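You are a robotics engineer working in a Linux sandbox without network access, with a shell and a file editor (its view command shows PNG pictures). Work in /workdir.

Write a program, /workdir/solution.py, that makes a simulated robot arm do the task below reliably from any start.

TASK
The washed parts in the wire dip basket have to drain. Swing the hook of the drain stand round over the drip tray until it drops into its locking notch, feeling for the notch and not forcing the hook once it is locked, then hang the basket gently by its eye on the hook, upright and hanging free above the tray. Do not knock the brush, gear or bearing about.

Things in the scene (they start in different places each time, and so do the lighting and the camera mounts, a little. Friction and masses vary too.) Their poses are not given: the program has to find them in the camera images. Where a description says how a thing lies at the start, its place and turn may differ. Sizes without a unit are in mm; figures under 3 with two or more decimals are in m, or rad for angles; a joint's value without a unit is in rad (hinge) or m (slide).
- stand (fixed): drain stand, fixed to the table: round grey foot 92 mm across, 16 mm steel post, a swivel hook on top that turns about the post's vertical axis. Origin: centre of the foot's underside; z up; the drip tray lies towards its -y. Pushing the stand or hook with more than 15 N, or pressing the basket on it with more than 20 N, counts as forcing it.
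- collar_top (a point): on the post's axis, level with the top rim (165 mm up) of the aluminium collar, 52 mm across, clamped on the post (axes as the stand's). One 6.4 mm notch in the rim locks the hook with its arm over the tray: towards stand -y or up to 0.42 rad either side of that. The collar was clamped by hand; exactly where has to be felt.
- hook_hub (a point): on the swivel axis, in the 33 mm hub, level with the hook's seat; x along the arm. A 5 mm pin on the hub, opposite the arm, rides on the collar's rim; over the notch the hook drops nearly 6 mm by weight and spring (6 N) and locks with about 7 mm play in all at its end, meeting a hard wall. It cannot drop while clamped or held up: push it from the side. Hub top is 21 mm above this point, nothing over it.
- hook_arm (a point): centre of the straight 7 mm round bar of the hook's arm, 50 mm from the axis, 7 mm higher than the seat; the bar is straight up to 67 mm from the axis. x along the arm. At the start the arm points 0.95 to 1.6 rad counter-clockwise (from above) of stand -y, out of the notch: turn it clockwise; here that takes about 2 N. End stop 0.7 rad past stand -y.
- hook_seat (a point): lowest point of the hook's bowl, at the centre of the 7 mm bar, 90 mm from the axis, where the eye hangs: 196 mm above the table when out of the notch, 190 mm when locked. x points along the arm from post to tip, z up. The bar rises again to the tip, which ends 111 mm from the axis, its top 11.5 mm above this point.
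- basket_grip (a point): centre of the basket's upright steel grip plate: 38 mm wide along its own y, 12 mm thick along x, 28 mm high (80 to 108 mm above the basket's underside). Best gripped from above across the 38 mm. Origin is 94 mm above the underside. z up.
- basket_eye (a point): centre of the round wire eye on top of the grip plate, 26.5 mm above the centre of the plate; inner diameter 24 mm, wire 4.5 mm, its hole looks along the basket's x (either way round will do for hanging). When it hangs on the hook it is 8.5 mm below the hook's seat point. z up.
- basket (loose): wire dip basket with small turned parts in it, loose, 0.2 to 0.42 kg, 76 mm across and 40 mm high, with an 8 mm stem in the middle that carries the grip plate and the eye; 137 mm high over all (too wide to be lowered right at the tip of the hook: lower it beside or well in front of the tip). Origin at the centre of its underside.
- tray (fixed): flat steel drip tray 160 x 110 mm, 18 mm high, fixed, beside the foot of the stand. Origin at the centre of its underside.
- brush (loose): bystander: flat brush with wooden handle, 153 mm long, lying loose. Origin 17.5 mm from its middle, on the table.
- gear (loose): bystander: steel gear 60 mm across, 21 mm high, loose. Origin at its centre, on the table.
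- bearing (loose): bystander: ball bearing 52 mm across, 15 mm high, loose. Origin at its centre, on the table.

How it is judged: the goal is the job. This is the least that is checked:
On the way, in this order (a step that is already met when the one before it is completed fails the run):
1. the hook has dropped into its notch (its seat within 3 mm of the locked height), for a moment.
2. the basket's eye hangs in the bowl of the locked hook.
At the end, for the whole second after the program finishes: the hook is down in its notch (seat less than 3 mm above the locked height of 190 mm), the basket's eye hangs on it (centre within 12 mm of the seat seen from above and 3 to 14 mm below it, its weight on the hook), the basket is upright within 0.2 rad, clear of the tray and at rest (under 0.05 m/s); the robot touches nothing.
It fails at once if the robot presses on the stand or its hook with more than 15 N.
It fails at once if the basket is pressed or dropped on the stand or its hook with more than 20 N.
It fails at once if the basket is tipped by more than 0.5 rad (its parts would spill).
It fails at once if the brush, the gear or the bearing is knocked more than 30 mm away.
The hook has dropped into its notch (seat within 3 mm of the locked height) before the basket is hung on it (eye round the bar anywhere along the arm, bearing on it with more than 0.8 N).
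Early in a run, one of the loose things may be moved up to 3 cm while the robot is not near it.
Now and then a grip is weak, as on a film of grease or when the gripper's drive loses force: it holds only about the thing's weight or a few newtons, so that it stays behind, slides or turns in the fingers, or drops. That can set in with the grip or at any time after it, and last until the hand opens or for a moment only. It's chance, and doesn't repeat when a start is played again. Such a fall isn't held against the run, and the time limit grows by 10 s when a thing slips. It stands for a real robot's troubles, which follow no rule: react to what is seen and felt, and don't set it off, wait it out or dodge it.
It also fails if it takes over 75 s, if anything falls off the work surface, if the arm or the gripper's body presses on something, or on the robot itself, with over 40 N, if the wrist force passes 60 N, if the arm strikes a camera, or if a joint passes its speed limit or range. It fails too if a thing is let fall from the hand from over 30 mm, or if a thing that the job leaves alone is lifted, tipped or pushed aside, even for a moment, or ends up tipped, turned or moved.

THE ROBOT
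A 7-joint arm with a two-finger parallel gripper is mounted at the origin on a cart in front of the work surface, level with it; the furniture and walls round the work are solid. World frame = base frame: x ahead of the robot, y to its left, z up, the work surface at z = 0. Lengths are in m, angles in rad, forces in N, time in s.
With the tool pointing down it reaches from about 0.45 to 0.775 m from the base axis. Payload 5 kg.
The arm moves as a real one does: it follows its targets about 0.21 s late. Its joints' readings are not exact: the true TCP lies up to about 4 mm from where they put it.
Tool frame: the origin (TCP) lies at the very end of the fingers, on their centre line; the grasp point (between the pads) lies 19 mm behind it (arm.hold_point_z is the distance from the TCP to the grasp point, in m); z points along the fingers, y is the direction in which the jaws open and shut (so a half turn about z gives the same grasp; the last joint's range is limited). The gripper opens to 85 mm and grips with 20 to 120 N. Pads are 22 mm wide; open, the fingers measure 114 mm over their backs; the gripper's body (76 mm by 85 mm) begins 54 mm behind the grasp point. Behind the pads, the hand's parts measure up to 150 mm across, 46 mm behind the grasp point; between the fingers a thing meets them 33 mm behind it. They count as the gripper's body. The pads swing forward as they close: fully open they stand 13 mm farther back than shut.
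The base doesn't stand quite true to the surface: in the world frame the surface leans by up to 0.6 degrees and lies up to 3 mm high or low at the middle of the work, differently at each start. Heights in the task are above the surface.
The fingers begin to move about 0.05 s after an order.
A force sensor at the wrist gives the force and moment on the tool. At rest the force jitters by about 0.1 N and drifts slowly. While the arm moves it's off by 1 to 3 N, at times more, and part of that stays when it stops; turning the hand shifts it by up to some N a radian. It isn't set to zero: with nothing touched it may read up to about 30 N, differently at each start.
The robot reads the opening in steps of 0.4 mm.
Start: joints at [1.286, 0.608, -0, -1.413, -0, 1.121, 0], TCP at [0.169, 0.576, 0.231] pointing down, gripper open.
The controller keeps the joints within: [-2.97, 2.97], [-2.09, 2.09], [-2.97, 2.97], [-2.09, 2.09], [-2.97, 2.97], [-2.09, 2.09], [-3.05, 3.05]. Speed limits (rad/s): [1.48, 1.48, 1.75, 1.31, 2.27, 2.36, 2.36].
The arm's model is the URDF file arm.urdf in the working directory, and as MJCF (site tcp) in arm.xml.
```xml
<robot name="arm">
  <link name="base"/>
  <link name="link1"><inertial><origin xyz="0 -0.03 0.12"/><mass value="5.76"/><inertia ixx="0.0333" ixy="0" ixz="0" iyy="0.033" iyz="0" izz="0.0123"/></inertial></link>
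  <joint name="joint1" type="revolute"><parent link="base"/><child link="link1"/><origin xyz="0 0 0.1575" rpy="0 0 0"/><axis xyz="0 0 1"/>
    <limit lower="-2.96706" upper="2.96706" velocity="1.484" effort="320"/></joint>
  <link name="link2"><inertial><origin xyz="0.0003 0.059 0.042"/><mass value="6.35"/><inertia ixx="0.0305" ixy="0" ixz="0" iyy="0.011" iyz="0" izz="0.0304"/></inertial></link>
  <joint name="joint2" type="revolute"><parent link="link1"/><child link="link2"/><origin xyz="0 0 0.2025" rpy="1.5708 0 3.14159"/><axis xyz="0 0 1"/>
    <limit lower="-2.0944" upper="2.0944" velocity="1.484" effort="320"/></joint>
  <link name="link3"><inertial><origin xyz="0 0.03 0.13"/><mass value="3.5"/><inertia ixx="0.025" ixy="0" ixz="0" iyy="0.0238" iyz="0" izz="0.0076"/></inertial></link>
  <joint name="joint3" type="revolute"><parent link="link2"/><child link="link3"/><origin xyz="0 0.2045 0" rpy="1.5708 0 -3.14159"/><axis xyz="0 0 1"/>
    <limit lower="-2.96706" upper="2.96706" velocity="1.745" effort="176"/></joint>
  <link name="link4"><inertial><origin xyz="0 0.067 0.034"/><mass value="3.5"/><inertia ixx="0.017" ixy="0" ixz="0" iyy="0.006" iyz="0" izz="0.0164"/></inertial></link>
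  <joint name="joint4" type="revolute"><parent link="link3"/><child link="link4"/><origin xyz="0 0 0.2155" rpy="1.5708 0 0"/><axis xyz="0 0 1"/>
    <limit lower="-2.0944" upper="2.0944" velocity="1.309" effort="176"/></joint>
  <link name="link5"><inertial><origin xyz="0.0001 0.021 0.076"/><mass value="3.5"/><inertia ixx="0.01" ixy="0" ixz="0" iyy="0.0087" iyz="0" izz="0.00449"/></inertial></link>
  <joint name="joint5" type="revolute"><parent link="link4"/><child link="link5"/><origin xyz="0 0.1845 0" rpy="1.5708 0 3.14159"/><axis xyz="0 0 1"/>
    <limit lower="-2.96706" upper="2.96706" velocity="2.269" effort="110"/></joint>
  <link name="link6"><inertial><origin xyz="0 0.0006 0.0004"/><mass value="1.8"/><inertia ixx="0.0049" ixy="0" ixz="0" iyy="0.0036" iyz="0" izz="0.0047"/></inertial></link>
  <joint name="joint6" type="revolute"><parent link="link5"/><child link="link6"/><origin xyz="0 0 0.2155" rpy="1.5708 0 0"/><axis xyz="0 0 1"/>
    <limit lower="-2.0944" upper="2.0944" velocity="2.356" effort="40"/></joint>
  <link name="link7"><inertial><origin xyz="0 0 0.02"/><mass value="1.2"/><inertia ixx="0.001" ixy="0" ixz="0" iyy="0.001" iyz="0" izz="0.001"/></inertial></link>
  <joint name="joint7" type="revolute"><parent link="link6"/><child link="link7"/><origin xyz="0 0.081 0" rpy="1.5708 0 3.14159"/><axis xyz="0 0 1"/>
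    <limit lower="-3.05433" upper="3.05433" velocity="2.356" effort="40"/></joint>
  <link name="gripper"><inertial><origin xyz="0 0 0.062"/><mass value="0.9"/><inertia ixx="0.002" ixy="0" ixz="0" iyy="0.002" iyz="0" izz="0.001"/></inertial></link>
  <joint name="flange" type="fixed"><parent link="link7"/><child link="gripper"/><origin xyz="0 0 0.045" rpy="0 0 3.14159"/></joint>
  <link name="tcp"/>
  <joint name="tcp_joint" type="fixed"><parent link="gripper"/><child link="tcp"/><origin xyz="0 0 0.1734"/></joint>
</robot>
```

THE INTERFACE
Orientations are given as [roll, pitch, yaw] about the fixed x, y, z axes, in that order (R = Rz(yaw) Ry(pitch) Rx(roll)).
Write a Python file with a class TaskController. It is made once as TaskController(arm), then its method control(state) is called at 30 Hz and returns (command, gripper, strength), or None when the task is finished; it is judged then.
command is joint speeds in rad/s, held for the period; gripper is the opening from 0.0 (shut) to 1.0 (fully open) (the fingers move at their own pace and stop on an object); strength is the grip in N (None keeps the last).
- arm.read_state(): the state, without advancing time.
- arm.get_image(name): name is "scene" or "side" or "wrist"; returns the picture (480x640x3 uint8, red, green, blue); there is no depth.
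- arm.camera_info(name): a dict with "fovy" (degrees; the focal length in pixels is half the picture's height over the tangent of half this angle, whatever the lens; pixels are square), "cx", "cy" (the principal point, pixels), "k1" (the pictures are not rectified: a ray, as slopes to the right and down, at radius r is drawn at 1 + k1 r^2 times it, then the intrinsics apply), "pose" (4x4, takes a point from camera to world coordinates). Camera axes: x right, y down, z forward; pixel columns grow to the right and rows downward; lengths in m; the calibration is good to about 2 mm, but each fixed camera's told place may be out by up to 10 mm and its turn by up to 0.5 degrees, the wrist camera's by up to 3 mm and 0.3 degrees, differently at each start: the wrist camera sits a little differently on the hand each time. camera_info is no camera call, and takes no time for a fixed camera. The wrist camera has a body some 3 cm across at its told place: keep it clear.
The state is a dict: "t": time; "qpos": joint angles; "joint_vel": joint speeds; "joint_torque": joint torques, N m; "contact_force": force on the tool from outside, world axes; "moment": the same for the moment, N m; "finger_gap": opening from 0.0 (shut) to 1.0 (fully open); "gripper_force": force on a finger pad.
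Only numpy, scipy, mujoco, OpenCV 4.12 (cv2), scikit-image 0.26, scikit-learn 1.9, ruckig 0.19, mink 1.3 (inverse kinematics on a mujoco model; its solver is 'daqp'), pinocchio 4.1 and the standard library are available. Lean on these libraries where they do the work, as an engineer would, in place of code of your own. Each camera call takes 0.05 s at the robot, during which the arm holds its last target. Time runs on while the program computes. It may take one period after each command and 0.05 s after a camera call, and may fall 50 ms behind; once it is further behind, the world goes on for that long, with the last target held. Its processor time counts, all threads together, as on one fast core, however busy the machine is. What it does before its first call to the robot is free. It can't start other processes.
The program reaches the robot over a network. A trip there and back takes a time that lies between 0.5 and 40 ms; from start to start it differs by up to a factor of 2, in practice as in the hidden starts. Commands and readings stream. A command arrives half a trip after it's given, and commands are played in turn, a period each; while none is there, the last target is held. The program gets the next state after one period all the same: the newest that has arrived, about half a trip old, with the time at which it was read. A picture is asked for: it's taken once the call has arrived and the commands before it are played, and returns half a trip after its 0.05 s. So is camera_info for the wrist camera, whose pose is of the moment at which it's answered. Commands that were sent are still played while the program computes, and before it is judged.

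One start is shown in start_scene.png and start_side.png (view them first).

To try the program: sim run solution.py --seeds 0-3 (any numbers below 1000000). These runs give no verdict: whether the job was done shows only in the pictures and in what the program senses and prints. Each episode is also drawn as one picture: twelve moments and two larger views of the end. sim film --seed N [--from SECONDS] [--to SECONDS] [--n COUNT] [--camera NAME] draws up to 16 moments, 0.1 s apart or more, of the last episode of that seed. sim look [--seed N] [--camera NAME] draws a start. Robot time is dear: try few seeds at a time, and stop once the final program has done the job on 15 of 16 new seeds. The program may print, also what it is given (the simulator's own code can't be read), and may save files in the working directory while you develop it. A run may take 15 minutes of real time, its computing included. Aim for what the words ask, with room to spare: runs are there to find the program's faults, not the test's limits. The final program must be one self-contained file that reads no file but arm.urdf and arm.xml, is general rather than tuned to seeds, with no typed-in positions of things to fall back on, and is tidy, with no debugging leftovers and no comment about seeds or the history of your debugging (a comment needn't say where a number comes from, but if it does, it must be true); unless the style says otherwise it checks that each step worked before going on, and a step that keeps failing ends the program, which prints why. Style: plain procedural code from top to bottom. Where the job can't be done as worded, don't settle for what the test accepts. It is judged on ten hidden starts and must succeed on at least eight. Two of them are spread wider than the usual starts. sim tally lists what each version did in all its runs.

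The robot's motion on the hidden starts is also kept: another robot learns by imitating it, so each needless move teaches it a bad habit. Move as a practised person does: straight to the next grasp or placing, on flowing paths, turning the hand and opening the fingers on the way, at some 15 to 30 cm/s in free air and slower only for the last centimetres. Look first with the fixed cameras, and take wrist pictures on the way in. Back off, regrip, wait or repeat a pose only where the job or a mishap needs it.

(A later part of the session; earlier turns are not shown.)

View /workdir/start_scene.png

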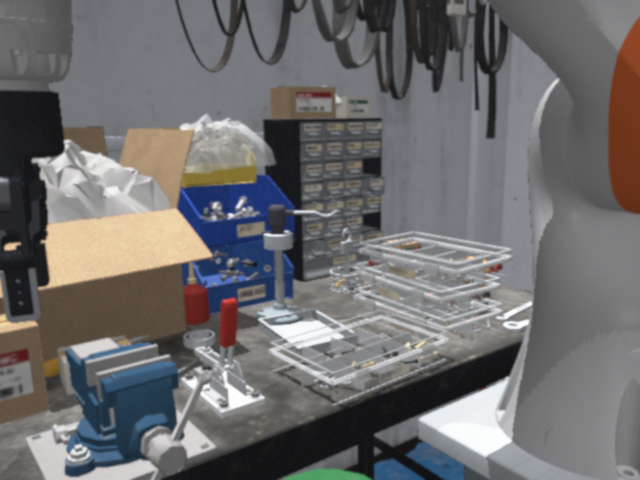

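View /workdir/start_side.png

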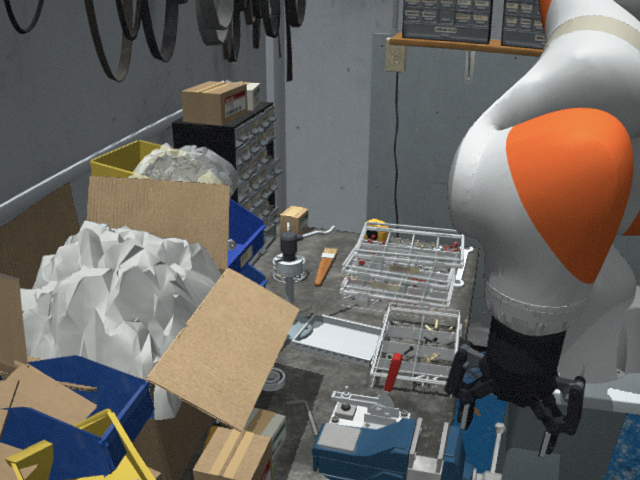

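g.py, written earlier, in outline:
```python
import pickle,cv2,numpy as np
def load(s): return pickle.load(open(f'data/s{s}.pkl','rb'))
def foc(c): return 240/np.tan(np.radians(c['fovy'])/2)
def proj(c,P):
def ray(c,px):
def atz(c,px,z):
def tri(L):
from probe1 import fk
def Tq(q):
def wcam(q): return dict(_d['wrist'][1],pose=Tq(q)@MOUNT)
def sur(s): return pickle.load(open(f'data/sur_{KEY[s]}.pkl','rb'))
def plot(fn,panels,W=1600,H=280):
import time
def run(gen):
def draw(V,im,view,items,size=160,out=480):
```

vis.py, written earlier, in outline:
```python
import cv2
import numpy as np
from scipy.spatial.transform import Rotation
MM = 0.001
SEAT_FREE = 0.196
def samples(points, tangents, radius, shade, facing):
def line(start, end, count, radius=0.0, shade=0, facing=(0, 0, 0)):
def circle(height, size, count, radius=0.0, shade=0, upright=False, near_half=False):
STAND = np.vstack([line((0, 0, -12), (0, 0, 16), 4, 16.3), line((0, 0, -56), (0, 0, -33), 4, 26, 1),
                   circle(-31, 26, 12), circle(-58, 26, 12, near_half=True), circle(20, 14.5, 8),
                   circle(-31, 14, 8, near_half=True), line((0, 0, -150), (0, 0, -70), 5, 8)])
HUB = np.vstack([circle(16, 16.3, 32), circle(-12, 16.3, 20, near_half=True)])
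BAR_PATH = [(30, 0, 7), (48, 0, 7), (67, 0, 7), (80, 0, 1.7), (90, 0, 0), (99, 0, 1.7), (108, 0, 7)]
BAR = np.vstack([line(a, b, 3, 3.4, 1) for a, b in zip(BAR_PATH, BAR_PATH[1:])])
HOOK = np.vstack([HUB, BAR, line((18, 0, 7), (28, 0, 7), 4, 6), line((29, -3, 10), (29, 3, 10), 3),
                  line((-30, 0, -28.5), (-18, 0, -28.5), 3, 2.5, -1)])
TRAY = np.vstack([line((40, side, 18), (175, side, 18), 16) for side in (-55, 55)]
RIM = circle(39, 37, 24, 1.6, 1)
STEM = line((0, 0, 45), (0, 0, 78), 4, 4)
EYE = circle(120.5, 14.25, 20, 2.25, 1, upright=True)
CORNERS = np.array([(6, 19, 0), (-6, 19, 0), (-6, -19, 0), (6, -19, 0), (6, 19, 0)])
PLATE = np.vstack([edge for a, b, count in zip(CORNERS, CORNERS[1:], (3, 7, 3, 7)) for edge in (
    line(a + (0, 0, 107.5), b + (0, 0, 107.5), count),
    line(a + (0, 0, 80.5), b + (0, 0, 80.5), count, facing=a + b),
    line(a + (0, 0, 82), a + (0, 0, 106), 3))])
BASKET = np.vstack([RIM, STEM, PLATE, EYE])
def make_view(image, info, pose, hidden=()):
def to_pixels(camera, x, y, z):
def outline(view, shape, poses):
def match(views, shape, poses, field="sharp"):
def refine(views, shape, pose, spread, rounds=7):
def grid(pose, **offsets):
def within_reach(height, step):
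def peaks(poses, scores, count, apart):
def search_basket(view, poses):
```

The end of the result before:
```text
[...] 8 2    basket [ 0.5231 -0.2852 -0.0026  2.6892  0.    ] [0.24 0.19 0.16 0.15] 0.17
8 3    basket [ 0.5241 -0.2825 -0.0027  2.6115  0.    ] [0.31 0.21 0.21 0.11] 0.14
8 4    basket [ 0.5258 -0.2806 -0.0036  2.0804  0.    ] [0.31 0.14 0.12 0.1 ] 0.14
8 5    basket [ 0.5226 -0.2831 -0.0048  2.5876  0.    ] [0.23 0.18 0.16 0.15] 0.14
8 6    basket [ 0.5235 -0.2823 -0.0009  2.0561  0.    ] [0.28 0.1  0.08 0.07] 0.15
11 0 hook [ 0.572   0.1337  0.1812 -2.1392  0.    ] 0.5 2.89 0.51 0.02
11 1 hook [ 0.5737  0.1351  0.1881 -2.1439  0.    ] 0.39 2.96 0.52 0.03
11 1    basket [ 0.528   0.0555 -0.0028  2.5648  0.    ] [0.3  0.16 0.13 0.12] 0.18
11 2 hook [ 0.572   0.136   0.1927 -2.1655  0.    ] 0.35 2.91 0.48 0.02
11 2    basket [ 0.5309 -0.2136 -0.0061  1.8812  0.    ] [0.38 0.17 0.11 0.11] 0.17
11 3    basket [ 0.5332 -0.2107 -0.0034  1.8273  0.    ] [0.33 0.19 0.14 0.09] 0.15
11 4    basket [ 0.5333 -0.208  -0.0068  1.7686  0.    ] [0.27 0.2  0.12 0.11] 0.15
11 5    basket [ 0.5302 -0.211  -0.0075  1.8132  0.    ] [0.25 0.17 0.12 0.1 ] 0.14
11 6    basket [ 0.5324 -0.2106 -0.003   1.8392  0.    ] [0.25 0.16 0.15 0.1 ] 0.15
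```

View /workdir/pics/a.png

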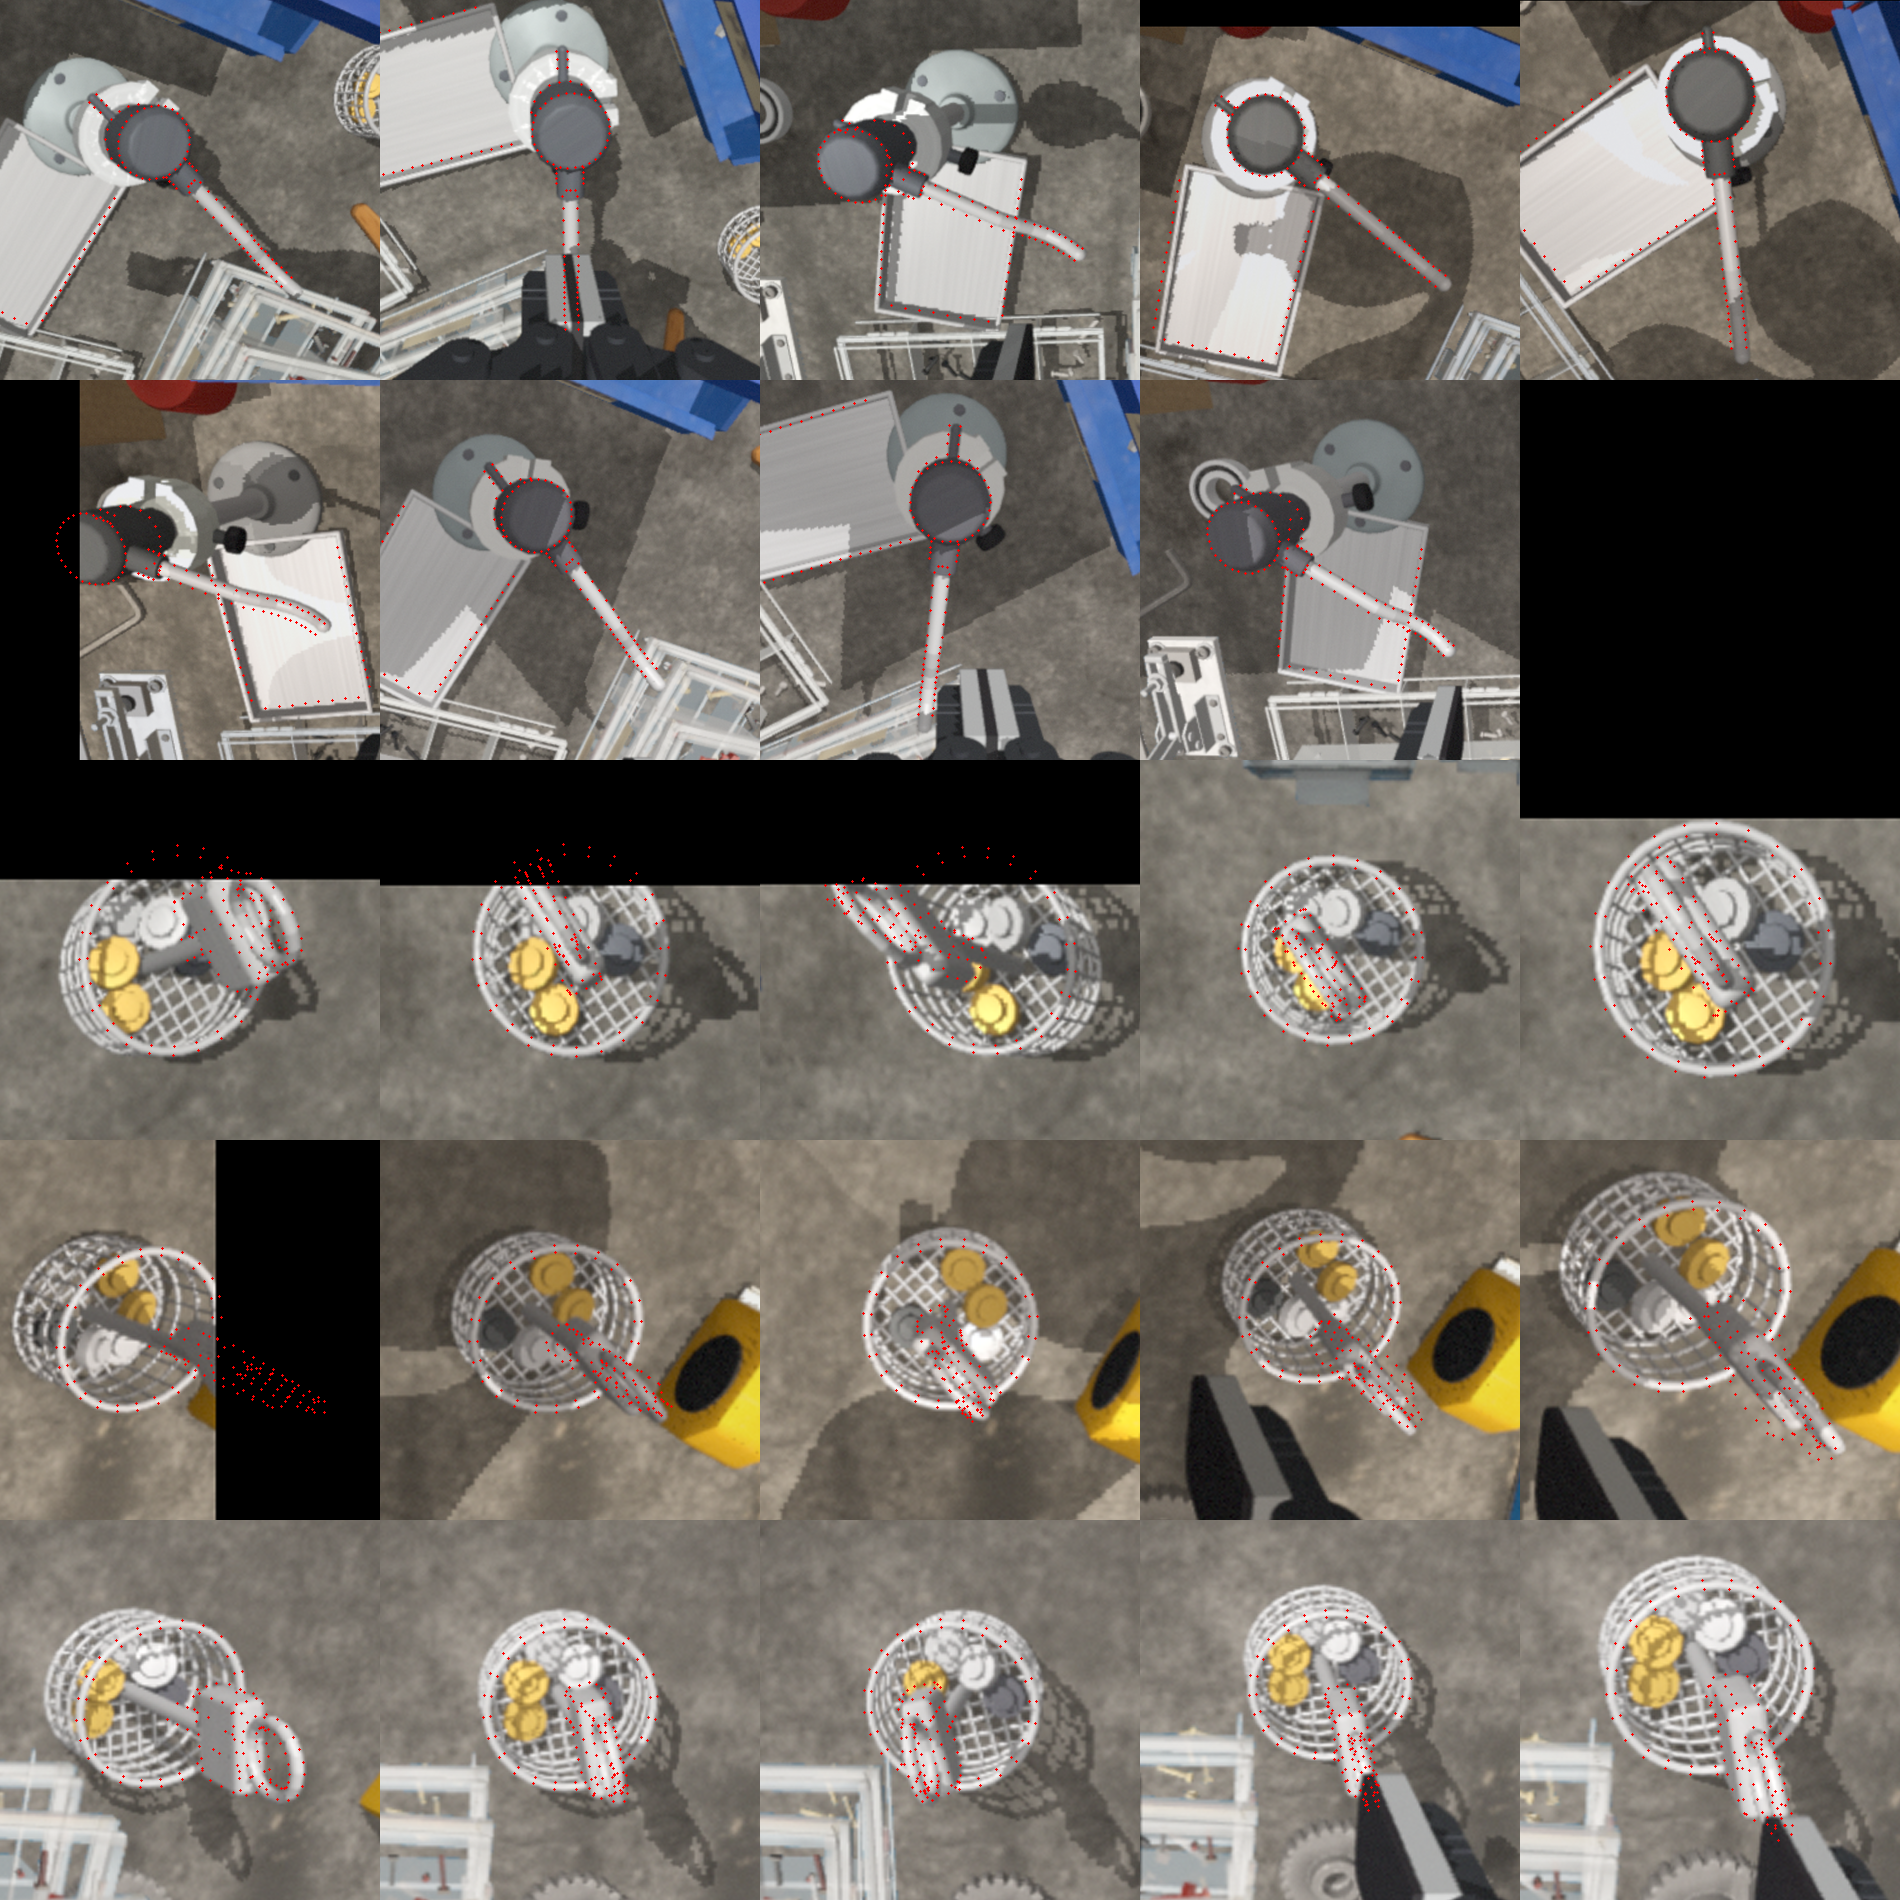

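```bash
cd /workdir; cat > t.py <<'E'
from g import *
import vis as V
from vis import *
T=[]
def mv(p,q=None):
    c=wcam(p[3]['qpos'] if q is None else q);return make_view(p[1],c,c['pose'],hand_outlines(dict(c,mount=MOUNT),p[3]['finger_gap']))
def best(vs,sh,p,sp):
    return max((run(refine(vs,sh,np.array(p)+[0,0,dz,0,0],sp,10)) for dz in(-.003,0,.003)),key=lambda r:r[1])
for s,h,b in ((2,[.5772,.1145,.194,-2,0],[.6765,-.111,-.002,2.15,0]),(8,[.5816,.1834,.196,-1.93,0],[.524,-.282,0,2.3,0]),(11,[.573,.136,.193,-2.15,0],[.532,-.211,-.003,1.83,0])):
    log,pics=sur(s);S=[p for p in pics if p[0]=='still'];vs=[mv(p) for p in S]
    h,sc=best(vs[:3],HOOK,h,[.001,.001,.002,.01,0]);print(s,'hook',h,sc)
    print(' bar',best(vs[:3],BAR,h,[.0003,.0003,.002,.01,0]))
    for r in (13,14,15,15.5,16,16.5):print('  hub',r,best(vs[:3],circle(16,r,48),h,[.0005,.0005,.002,0,0]))
    for r in (25,26):print('  collar',r,best(vs[:3],circle(-31,r,48),h,[.0005,.0005,.002,0,0]))
    b,sc=best(vs[2:],BASKET,b,[.001,.001,.002,.1,0]);print(s,'basket',b,sc)
    for r in (36,36.5,37,37.5,38):print('  rim',r,best(vs[2:],circle(39,r,48,1.6,1),b,[.0005,.0005,.002,0,0]))
    print('  eye',best(vs[2:],EYE,b,[.0005,.0005,.002,.05,0]));print('  plate',best(vs[2:],PLATE,b,[.0005,.0005,.002,.05,0]))
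    T+=[draw(V,p[1],v,[(BASKET,b)],170,380) for p,v in zip(S[2:],vs[2:])]
    st=sorted([l[0] for l in log]+[p[3] for p in pics],key=lambda s:s['t']);tt=[x['t'] for x in st];Q=np.array([x['qpos'] for x in st])
    o=[]
    for p in pics:
        if p[0]=='move' and p[2]>7.5 and abs(p[3]['joint_vel'][0])>.1:
            D=np.arange(-.1,.03,.004);sc=[run(match([mv(p,[np.interp(p[3]['t']+d,tt,Q[:,j]) for j in range(7)])],BASKET,b[None]))[0] for d in D];o.append((round(D[np.argmax(sc)],3),round(p[3]['t']-p[2],3),round(max(sc),2)))
    print(np.array(o).tolist())
sheet('pics/a.png',T,5)
E
export OMP_NUM_THREADS=1 OPENBLAS_NUM_THREADS=1; python3 t.py
```

View /workdir/pics/a.png

```text
2 hook [ 0.5773  0.115   0.198  -2.0072  0.    ] 0.3448005688778643
 bar (array([ 0.5762,  0.1152,  0.2002, -1.9869,  0.    ]), np.float64(0.33869780986397363))
  hub 13 (array([ 0.5775,  0.1152,  0.2031, -2.0072,  0.    ]), np.float64(0.4644698964224921))
  hub 14 (array([ 0.5788,  0.116 ,  0.2024, -2.0072,  0.    ]), np.float64(0.41426368554433185))
  hub 15 (array([ 0.5783,  0.1156,  0.1986, -2.0072,  0.    ]), np.float64(0.4384707609812419))
  hub 15.5 (array([ 0.5776,  0.1153,  0.1975, -2.0072,  0.    ]), np.float64(0.45150567425621885))
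  hub 16 (array([ 0.5776,  0.1154,  0.1967, -2.0072,  0.    ]), np.float64(0.44788514243231886))
  hub 16.5 (array([ 0.5771,  0.1161,  0.1955, -2.0072,  0.    ]), np.float64(0.41208857960171175))
  collar 25 (array([ 0.5792,  0.1152,  0.1972, -2.0072,  0.    ]), np.float64(0.27503077189127606))
  collar 26 (array([ 0.5781,  0.115 ,  0.1998, -2.0072,  0.    ]), np.float64(0.31998587316936916))
2 basket [ 0.6766 -0.1117  0.0009  2.1297  0.    ] 0.20837707150961465
  rim 36 (array([ 0.6765, -0.1121,  0.0028,  2.1297,  0.    ]), np.float64(0.3401445706685384))
  rim 36.5 (array([ 0.6767, -0.1123,  0.0022,  2.1297,  0.    ]), np.float64(0.38805447816848754))
  rim 37 (array([ 0.6769, -0.1123,  0.001 ,  2.1297,  0.    ]), np.float64(0.3702803770701091))
  rim 37.5 (array([ 0.677 , -0.1123, -0.0009,  2.1297,  0.    ]), np.float64(0.2982530842224757))
  rim 38 (array([ 0.6774, -0.112 , -0.0055,  2.1297,  0.    ]), np.float64(0.21644743060072263))
  eye (array([ 0.6744, -0.1106, -0.0069,  2.1424,  0.    ]), np.float64(0.1628538119792938))
  plate (array([ 0.6782, -0.1129, -0.0024,  2.1361,  0.    ]), np.float64(0.26644315160674487))
[[-0.1, 0.075, 0.18], [-0.076, 0.083, 0.23], [-0.068, 0.083, 0.19], [-0.068, 0.075, 0.21], [-0.068, 0.083, 0.19], [-0.064, 0.083, 0.16]]
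8 hook [ 0.5817  0.1831  0.1975 -1.9395  0.    ] 0.40298180752371365
 bar (array([ 0.5836,  0.1842,  0.1996, -1.9533,  0.    ]), np.float64(0.38424876884177883))
  hub 13 (array([ 0.5817,  0.1833,  0.1947, -1.9395,  0.    ]), np.float64(0.41938949955834276))
  hub 14 (array([ 0.5803,  0.1848,  0.1951, -1.9395,  0.    ]), np.float64(0.4230825834804111))
  hub 15 (array([ 0.5817,  0.1832,  0.2051, -1.9395,  0.    ]), np.float64(0.43456533220079213))
  hub 15.5 (array([ 0.5817,  0.1833,  0.1961, -1.9395,  0.    ]), np.float64(0.4853734837638007))
  hub 16 (array([ 0.5818,  0.1832,  0.1963, -1.9395,  0.    ]), np.float64(0.531523757510715))
  hub 16.5 (array([ 0.5815,  0.1833,  0.1901, -1.9395,  0.    ]), np.float64(0.5141641630066766))
  collar 25 (array([ 0.5845,  0.183 ,  0.1978, -1.9395,  0.    ]), np.float64(0.323344694243537))
  collar 26 (array([ 0.5822,  0.1832,  0.1993, -1.9395,  0.    ]), np.float64(0.4048588143454657))
8 basket [ 0.5253 -0.281   0.0024  2.5978  0.    ] 0.22699306598608046
  rim 36 (array([ 0.5264, -0.28  ,  0.0048,  2.5978,  0.    ]), np.float64(0.4259201844533285))
  rim 36.5 (array([ 0.526 , -0.2806,  0.0036,  2.5978,  0.    ]), np.float64(0.45113578637441004))
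  rim 37 (array([ 0.5256, -0.2809,  0.0027,  2.5978,  0.    ]), np.float64(0.4189631779988606))
  rim 37.5 (array([ 0.5251, -0.2815,  0.0016,  2.5978,  0.    ]), np.float64(0.3351726134618124))
  rim 38 (array([ 0.5243, -0.2826, -0.0009,  2.5978,  0.    ]), np.float64(0.21557265520095825))
  eye (array([ 0.5245, -0.2813, -0.0044,  2.6019,  0.    ]), np.float64(0.06696099430322647))
  plate (array([ 0.5263, -0.2797,  0.0022,  2.3678,  0.    ]), np.float64(0.26310267902555917))
[[-0.08, 0.067, 0.21], [-0.056, 0.067, 0.24], [-0.056, 0.075, 0.3], [-0.052, 0.067, 0.29], [-0.052, 0.067, 0.22], [-0.06, 0.075, 0.19]]
11 hook [ 0.5729  0.1351  0.1958 -2.1562  0.    ] 0.3307404537210477
 bar (array([ 0.5733,  0.1358,  0.1964, -2.1533,  0.    ]), np.float64(0.32981898166515206))
  hub 13 (array([ 0.5735,  0.1352,  0.1996, -2.1562,  0.    ]), np.float64(0.34239017963409424))
  hub 14 (array([ 0.573 ,  0.1369,  0.2002, -2.1562,  0.    ]), np.float64(0.34788937038845485))
  hub 15 (array([ 0.5735,  0.1359,  0.1941, -2.1562,  0.    ]), np.float64(0.3819999165005154))
  hub 15.5 (array([ 0.5734,  0.1361,  0.1931, -2.1562,  0.    ]), np.float64(0.3966727654139201))
  hub 16 (array([ 0.5726,  0.1363,  0.1921, -2.1562,  0.    ]), np.float64(0.4020108315679762))
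  hub 16.5 (array([ 0.5724,  0.1372,  0.1905, -2.1562,  0.    ]), np.float64(0.41683847374386257))
  collar 25 (array([ 0.5743,  0.135 ,  0.1958, -2.1562,  0.    ]), np.float64(0.308293514781528))
  collar 26 (array([ 0.5735,  0.1353,  0.1952, -2.1562,  0.    ]), np.float64(0.3604487048255072))
11 basket [ 0.5333 -0.2098 -0.0005  1.8318  0.    ] 0.25644628828850347
  rim 36 (array([ 0.5342, -0.2093,  0.0021,  1.8318,  0.    ]), np.float64(0.4476828336715698))
  rim 36.5 (array([ 0.5338, -0.2096,  0.0009,  1.8318,  0.    ]), np.float64(0.4740759054819742))
  rim 37 (array([ 0.5334, -0.2099, -0.0006,  1.8318,  0.    ]), np.float64(0.44105573495229083))
  rim 37.5 (array([ 0.5329, -0.2101, -0.0022,  1.8318,  0.    ]), np.float64(0.35232656796773276))
  rim 38 (array([ 0.5322, -0.2104, -0.0052,  1.8318,  0.    ]), np.float64(0.2642045199871063))
  eye (array([ 0.5329, -0.209 ,  0.0023,  1.772 ,  0.    ]), np.float64(0.0699072852730751))
  plate (array([ 0.5321, -0.21  , -0.0027,  1.7824,  0.    ]), np.float64(0.2939340455191476))
[[-0.076, 0.083, 0.32], [-0.06, 0.075, 0.33], [-0.06, 0.075, 0.27], [-0.068, 0.083, 0.29], [-0.064, 0.075, 0.31], [-0.052, 0.075, 0.23]]
```

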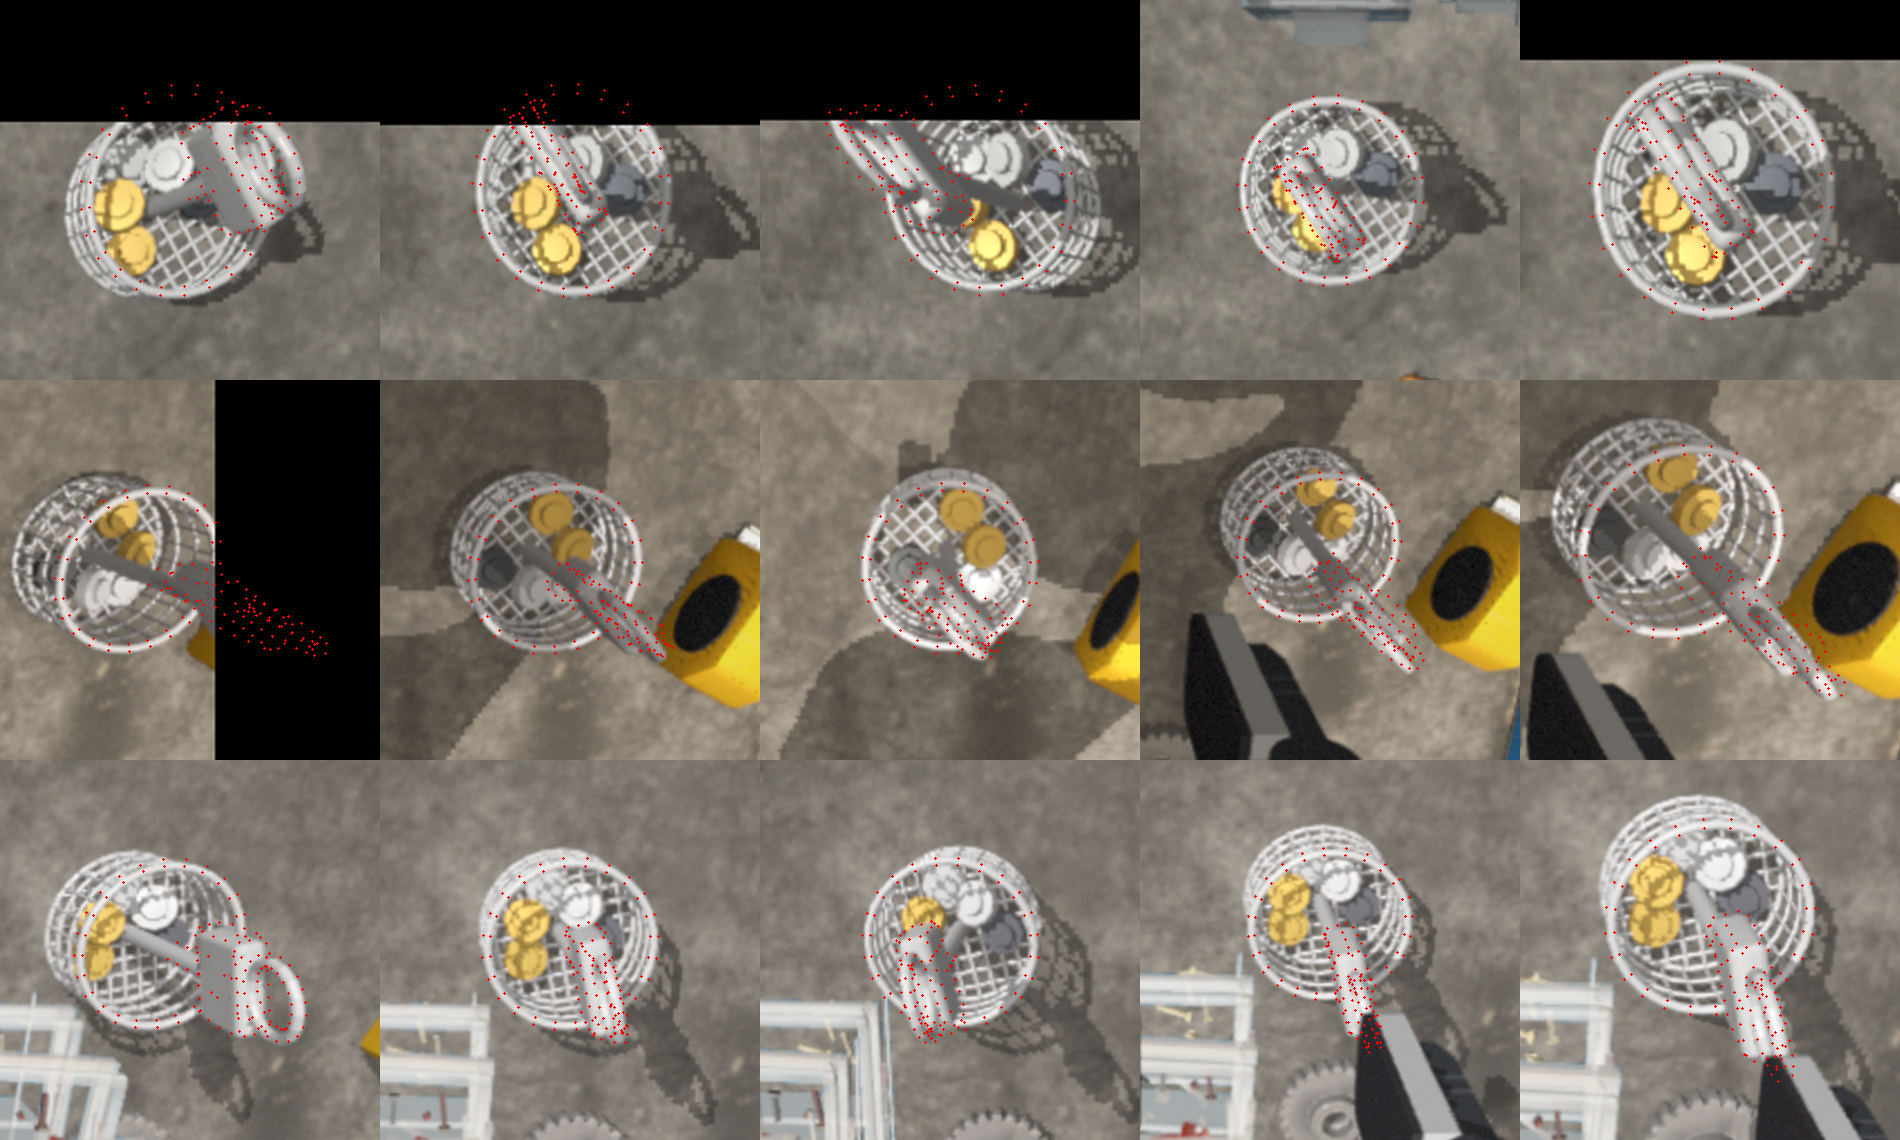

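```bash
cd /workdir; cat > t.py <<'E'
from g import *
import vis as V
from vis import *
def mv(p,q=None):
    c=wcam(p[3]['qpos'] if q is None else q);return make_view(p[1],c,c['pose'],hand_outlines(dict(c,mount=MOUNT),p[3]['finger_gap']))
RIM=circle(40,36.5,24,1.6,1)
def plate(a_,b_,k=1):
    C=np.array([(a_,b_,0),(-a_,b_,0),(-a_,-b_,0),(a_,-b_,0),(a_,b_,0)])
    return np.vstack([e for a,b,n in zip(C,C[1:],(3*k,8*k,3*k,8*k)) for e in(line(a+(0,0,107.5),b+(0,0,107.5),n),line(a+(0,0,80.5),b+(0,0,80.5),n,facing=a+b),line(a+(0,0,82),a+(0,0,106),3*k))])
up=lambda e:e[e[:,2]>.113]
var={'orig':[RIM,STEM,PLATE,EYE],'unpol':[RIM,STEM,PLATE,circle(120.5,14.25,20,2.25,0,True)],'up':[RIM,STEM,PLATE,up(circle(120.5,14.25,20,2.25,0,True))],'noeye':[RIM,STEM,PLATE],
'up2':[RIM,STEM,plate(6,19,2),up(circle(120.5,14.25,24,2.25,0,True))],'up2r':[RIM,STEM,plate(5.6,18.6,2),up(circle(120.5,14.25,24,2.25,0,True))],'up2p':[RIM,STEM,plate(5.6,18.6,2),up(circle(120.5,14.25,24,2.25,1,True))]}
D=[]
for s,b in ((2,[.6765,-.112,0,2.14,0]),(8,[.526,-.281,.002,2.37,0]),(11,[.533,-.21,-.001,1.8,0])):
    log,pics=sur(s);D+=[(p,mv(p),np.array(b)) for p in pics if p[0]=='still'][2:]
for n,sh in var.items():
    sh=np.vstack(sh);E=[];T=[]
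    for p,v,b in D:
        a,_=run(refine([v],RIM,b,[.002,.002,0,0,0],5));r=a[:3]+[0,0,.04]-v['pose'][:3,3];r/=r[2]
        P=np.vstack([grid(a+np.r_[r*k,0,0],yaw=np.arange(-1.57,1.57,.04)) for k in np.arange(-.008,.0081,.002)]);sc=run(match([v],sh,P))
        a,sc=run(refine([v],sh,P[sc.argmax()],[.0007,.0007,.002,.05,0]));E.append([a[3]-b[3],(a[2]-b[2])*1e3,sc]);T.append(draw(V,p[1],v,[(sh[48:],a)],100,380))
    print(n);print(np.array(E).T.round(2))
    if n=='up2r':sheet('pics/a.png',T,5)
E
export OMP_NUM_THREADS=1 OPENBLAS_NUM_THREADS=1; python3 t.py
```

View /workdir/pics/a.png

```text
orig
[[ 0.18 -0.12  0.45 -0.95 -0.    0.32  0.24 -0.1  -0.3  -0.32  0.04  0.02 -0.35  0.02 -0.03]
 [ 2.01  1.9  -5.04  0.11  0.8  -2.17 -1.61  4.19 -5.2  -0.7  -1.32  0.47 -1.82 -1.79 -0.81]
 [ 0.25  0.3   0.24  0.27  0.33  0.24  0.31  0.32  0.24  0.27  0.38  0.32  0.25  0.25  0.25]]
unpol
[[-0.06 -0.07  0.1   0.06  0.15  0.32 -0.03 -0.12 -0.07 -0.    0.03  0.02 -0.03  0.02  0.06]
 [ 2.39 -0.43 -1.39 -0.47  0.18 -2.17  0.19  3.41 -2.41  1.29 -0.83  0.05  0.33 -2.41  0.64]
 [ 0.29  0.34  0.33  0.39  0.39  0.24  0.43  0.43  0.32  0.36  0.4   0.39  0.37  0.26  0.3 ]]
up
[[-0.06 -0.07  0.1   0.08 -0.03  0.32 -0.03 -0.12 -0.06 -0.    0.03  0.02 -0.03  0.02  0.06]
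 [ 2.26 -1.04  0.07 -0.92  1.69 -2.17 -0.48  3.25 -3.11  1.56 -0.96  0.7  -0.51 -1.26  0.44]
 [ 0.29  0.34  0.34  0.4   0.39  0.27  0.44  0.45  0.32  0.36  0.42  0.39  0.39  0.28  0.31]]
noeye
[[-0.09 -0.07  0.11  0.07  0.26  0.32 -0.03 -0.08 -0.06 -0.05  0.04  0.02  0.02  0.03  0.06]
 [ 0.6   0.2   0.15 -0.01 -0.14 -2.17 -0.47  3.31 -3.06  0.68 -2.66  0.39 -3.84 -2.35  0.27]
 [ 0.31  0.36  0.33  0.43  0.42  0.34  0.45  0.46  0.35  0.4   0.39  0.44  0.4   0.36  0.38]]
up2
[[-0.02 -0.11  0.11  0.08  0.16  0.32 -0.02 -0.12 -0.07 -0.01  0.04  0.02 -0.05  0.04  0.01]
 [ 1.12 -1.13  0.75  0.49  1.94 -1.68  0.75  2.04 -2.41  0.24 -1.73  0.27 -1.9  -0.61 -1.82]
 [ 0.27  0.31  0.34  0.38  0.35  0.21  0.41  0.42  0.31  0.36  0.39  0.39  0.38  0.25  0.29]]
up2r
[[-0.03 -0.    0.09  0.08  0.09  0.33 -0.02 -0.1  -0.08 -0.04  0.02  0.02  0.03  0.04 -0.02]
 [ 3.22  1.78 -2.38  3.72 -0.25 -2.63  1.18  3.46 -2.9  -1.38 -0.95  0.18 -3.4  -2.7  -1.99]
 [ 0.27  0.34  0.34  0.37  0.37  0.22  0.41  0.41  0.32  0.37  0.41  0.41  0.37  0.26  0.31]]
up2p
[[ 0.05 -0.13  0.09  0.07  0.03  0.33  0.05 -0.09  0.19 -0.12  0.02  0.02  0.03  0.04 -0.02]
 [ 5.53  1.02 -0.03  6.15  1.38 -2.63  1.22  3.22 -2.01  0.46 -0.82 -0.1  -5.01 -2.87 -2.37]
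 [ 0.26  0.3   0.25  0.3   0.35  0.22  0.35  0.36  0.26  0.32  0.4   0.39  0.31  0.25  0.31]]
```

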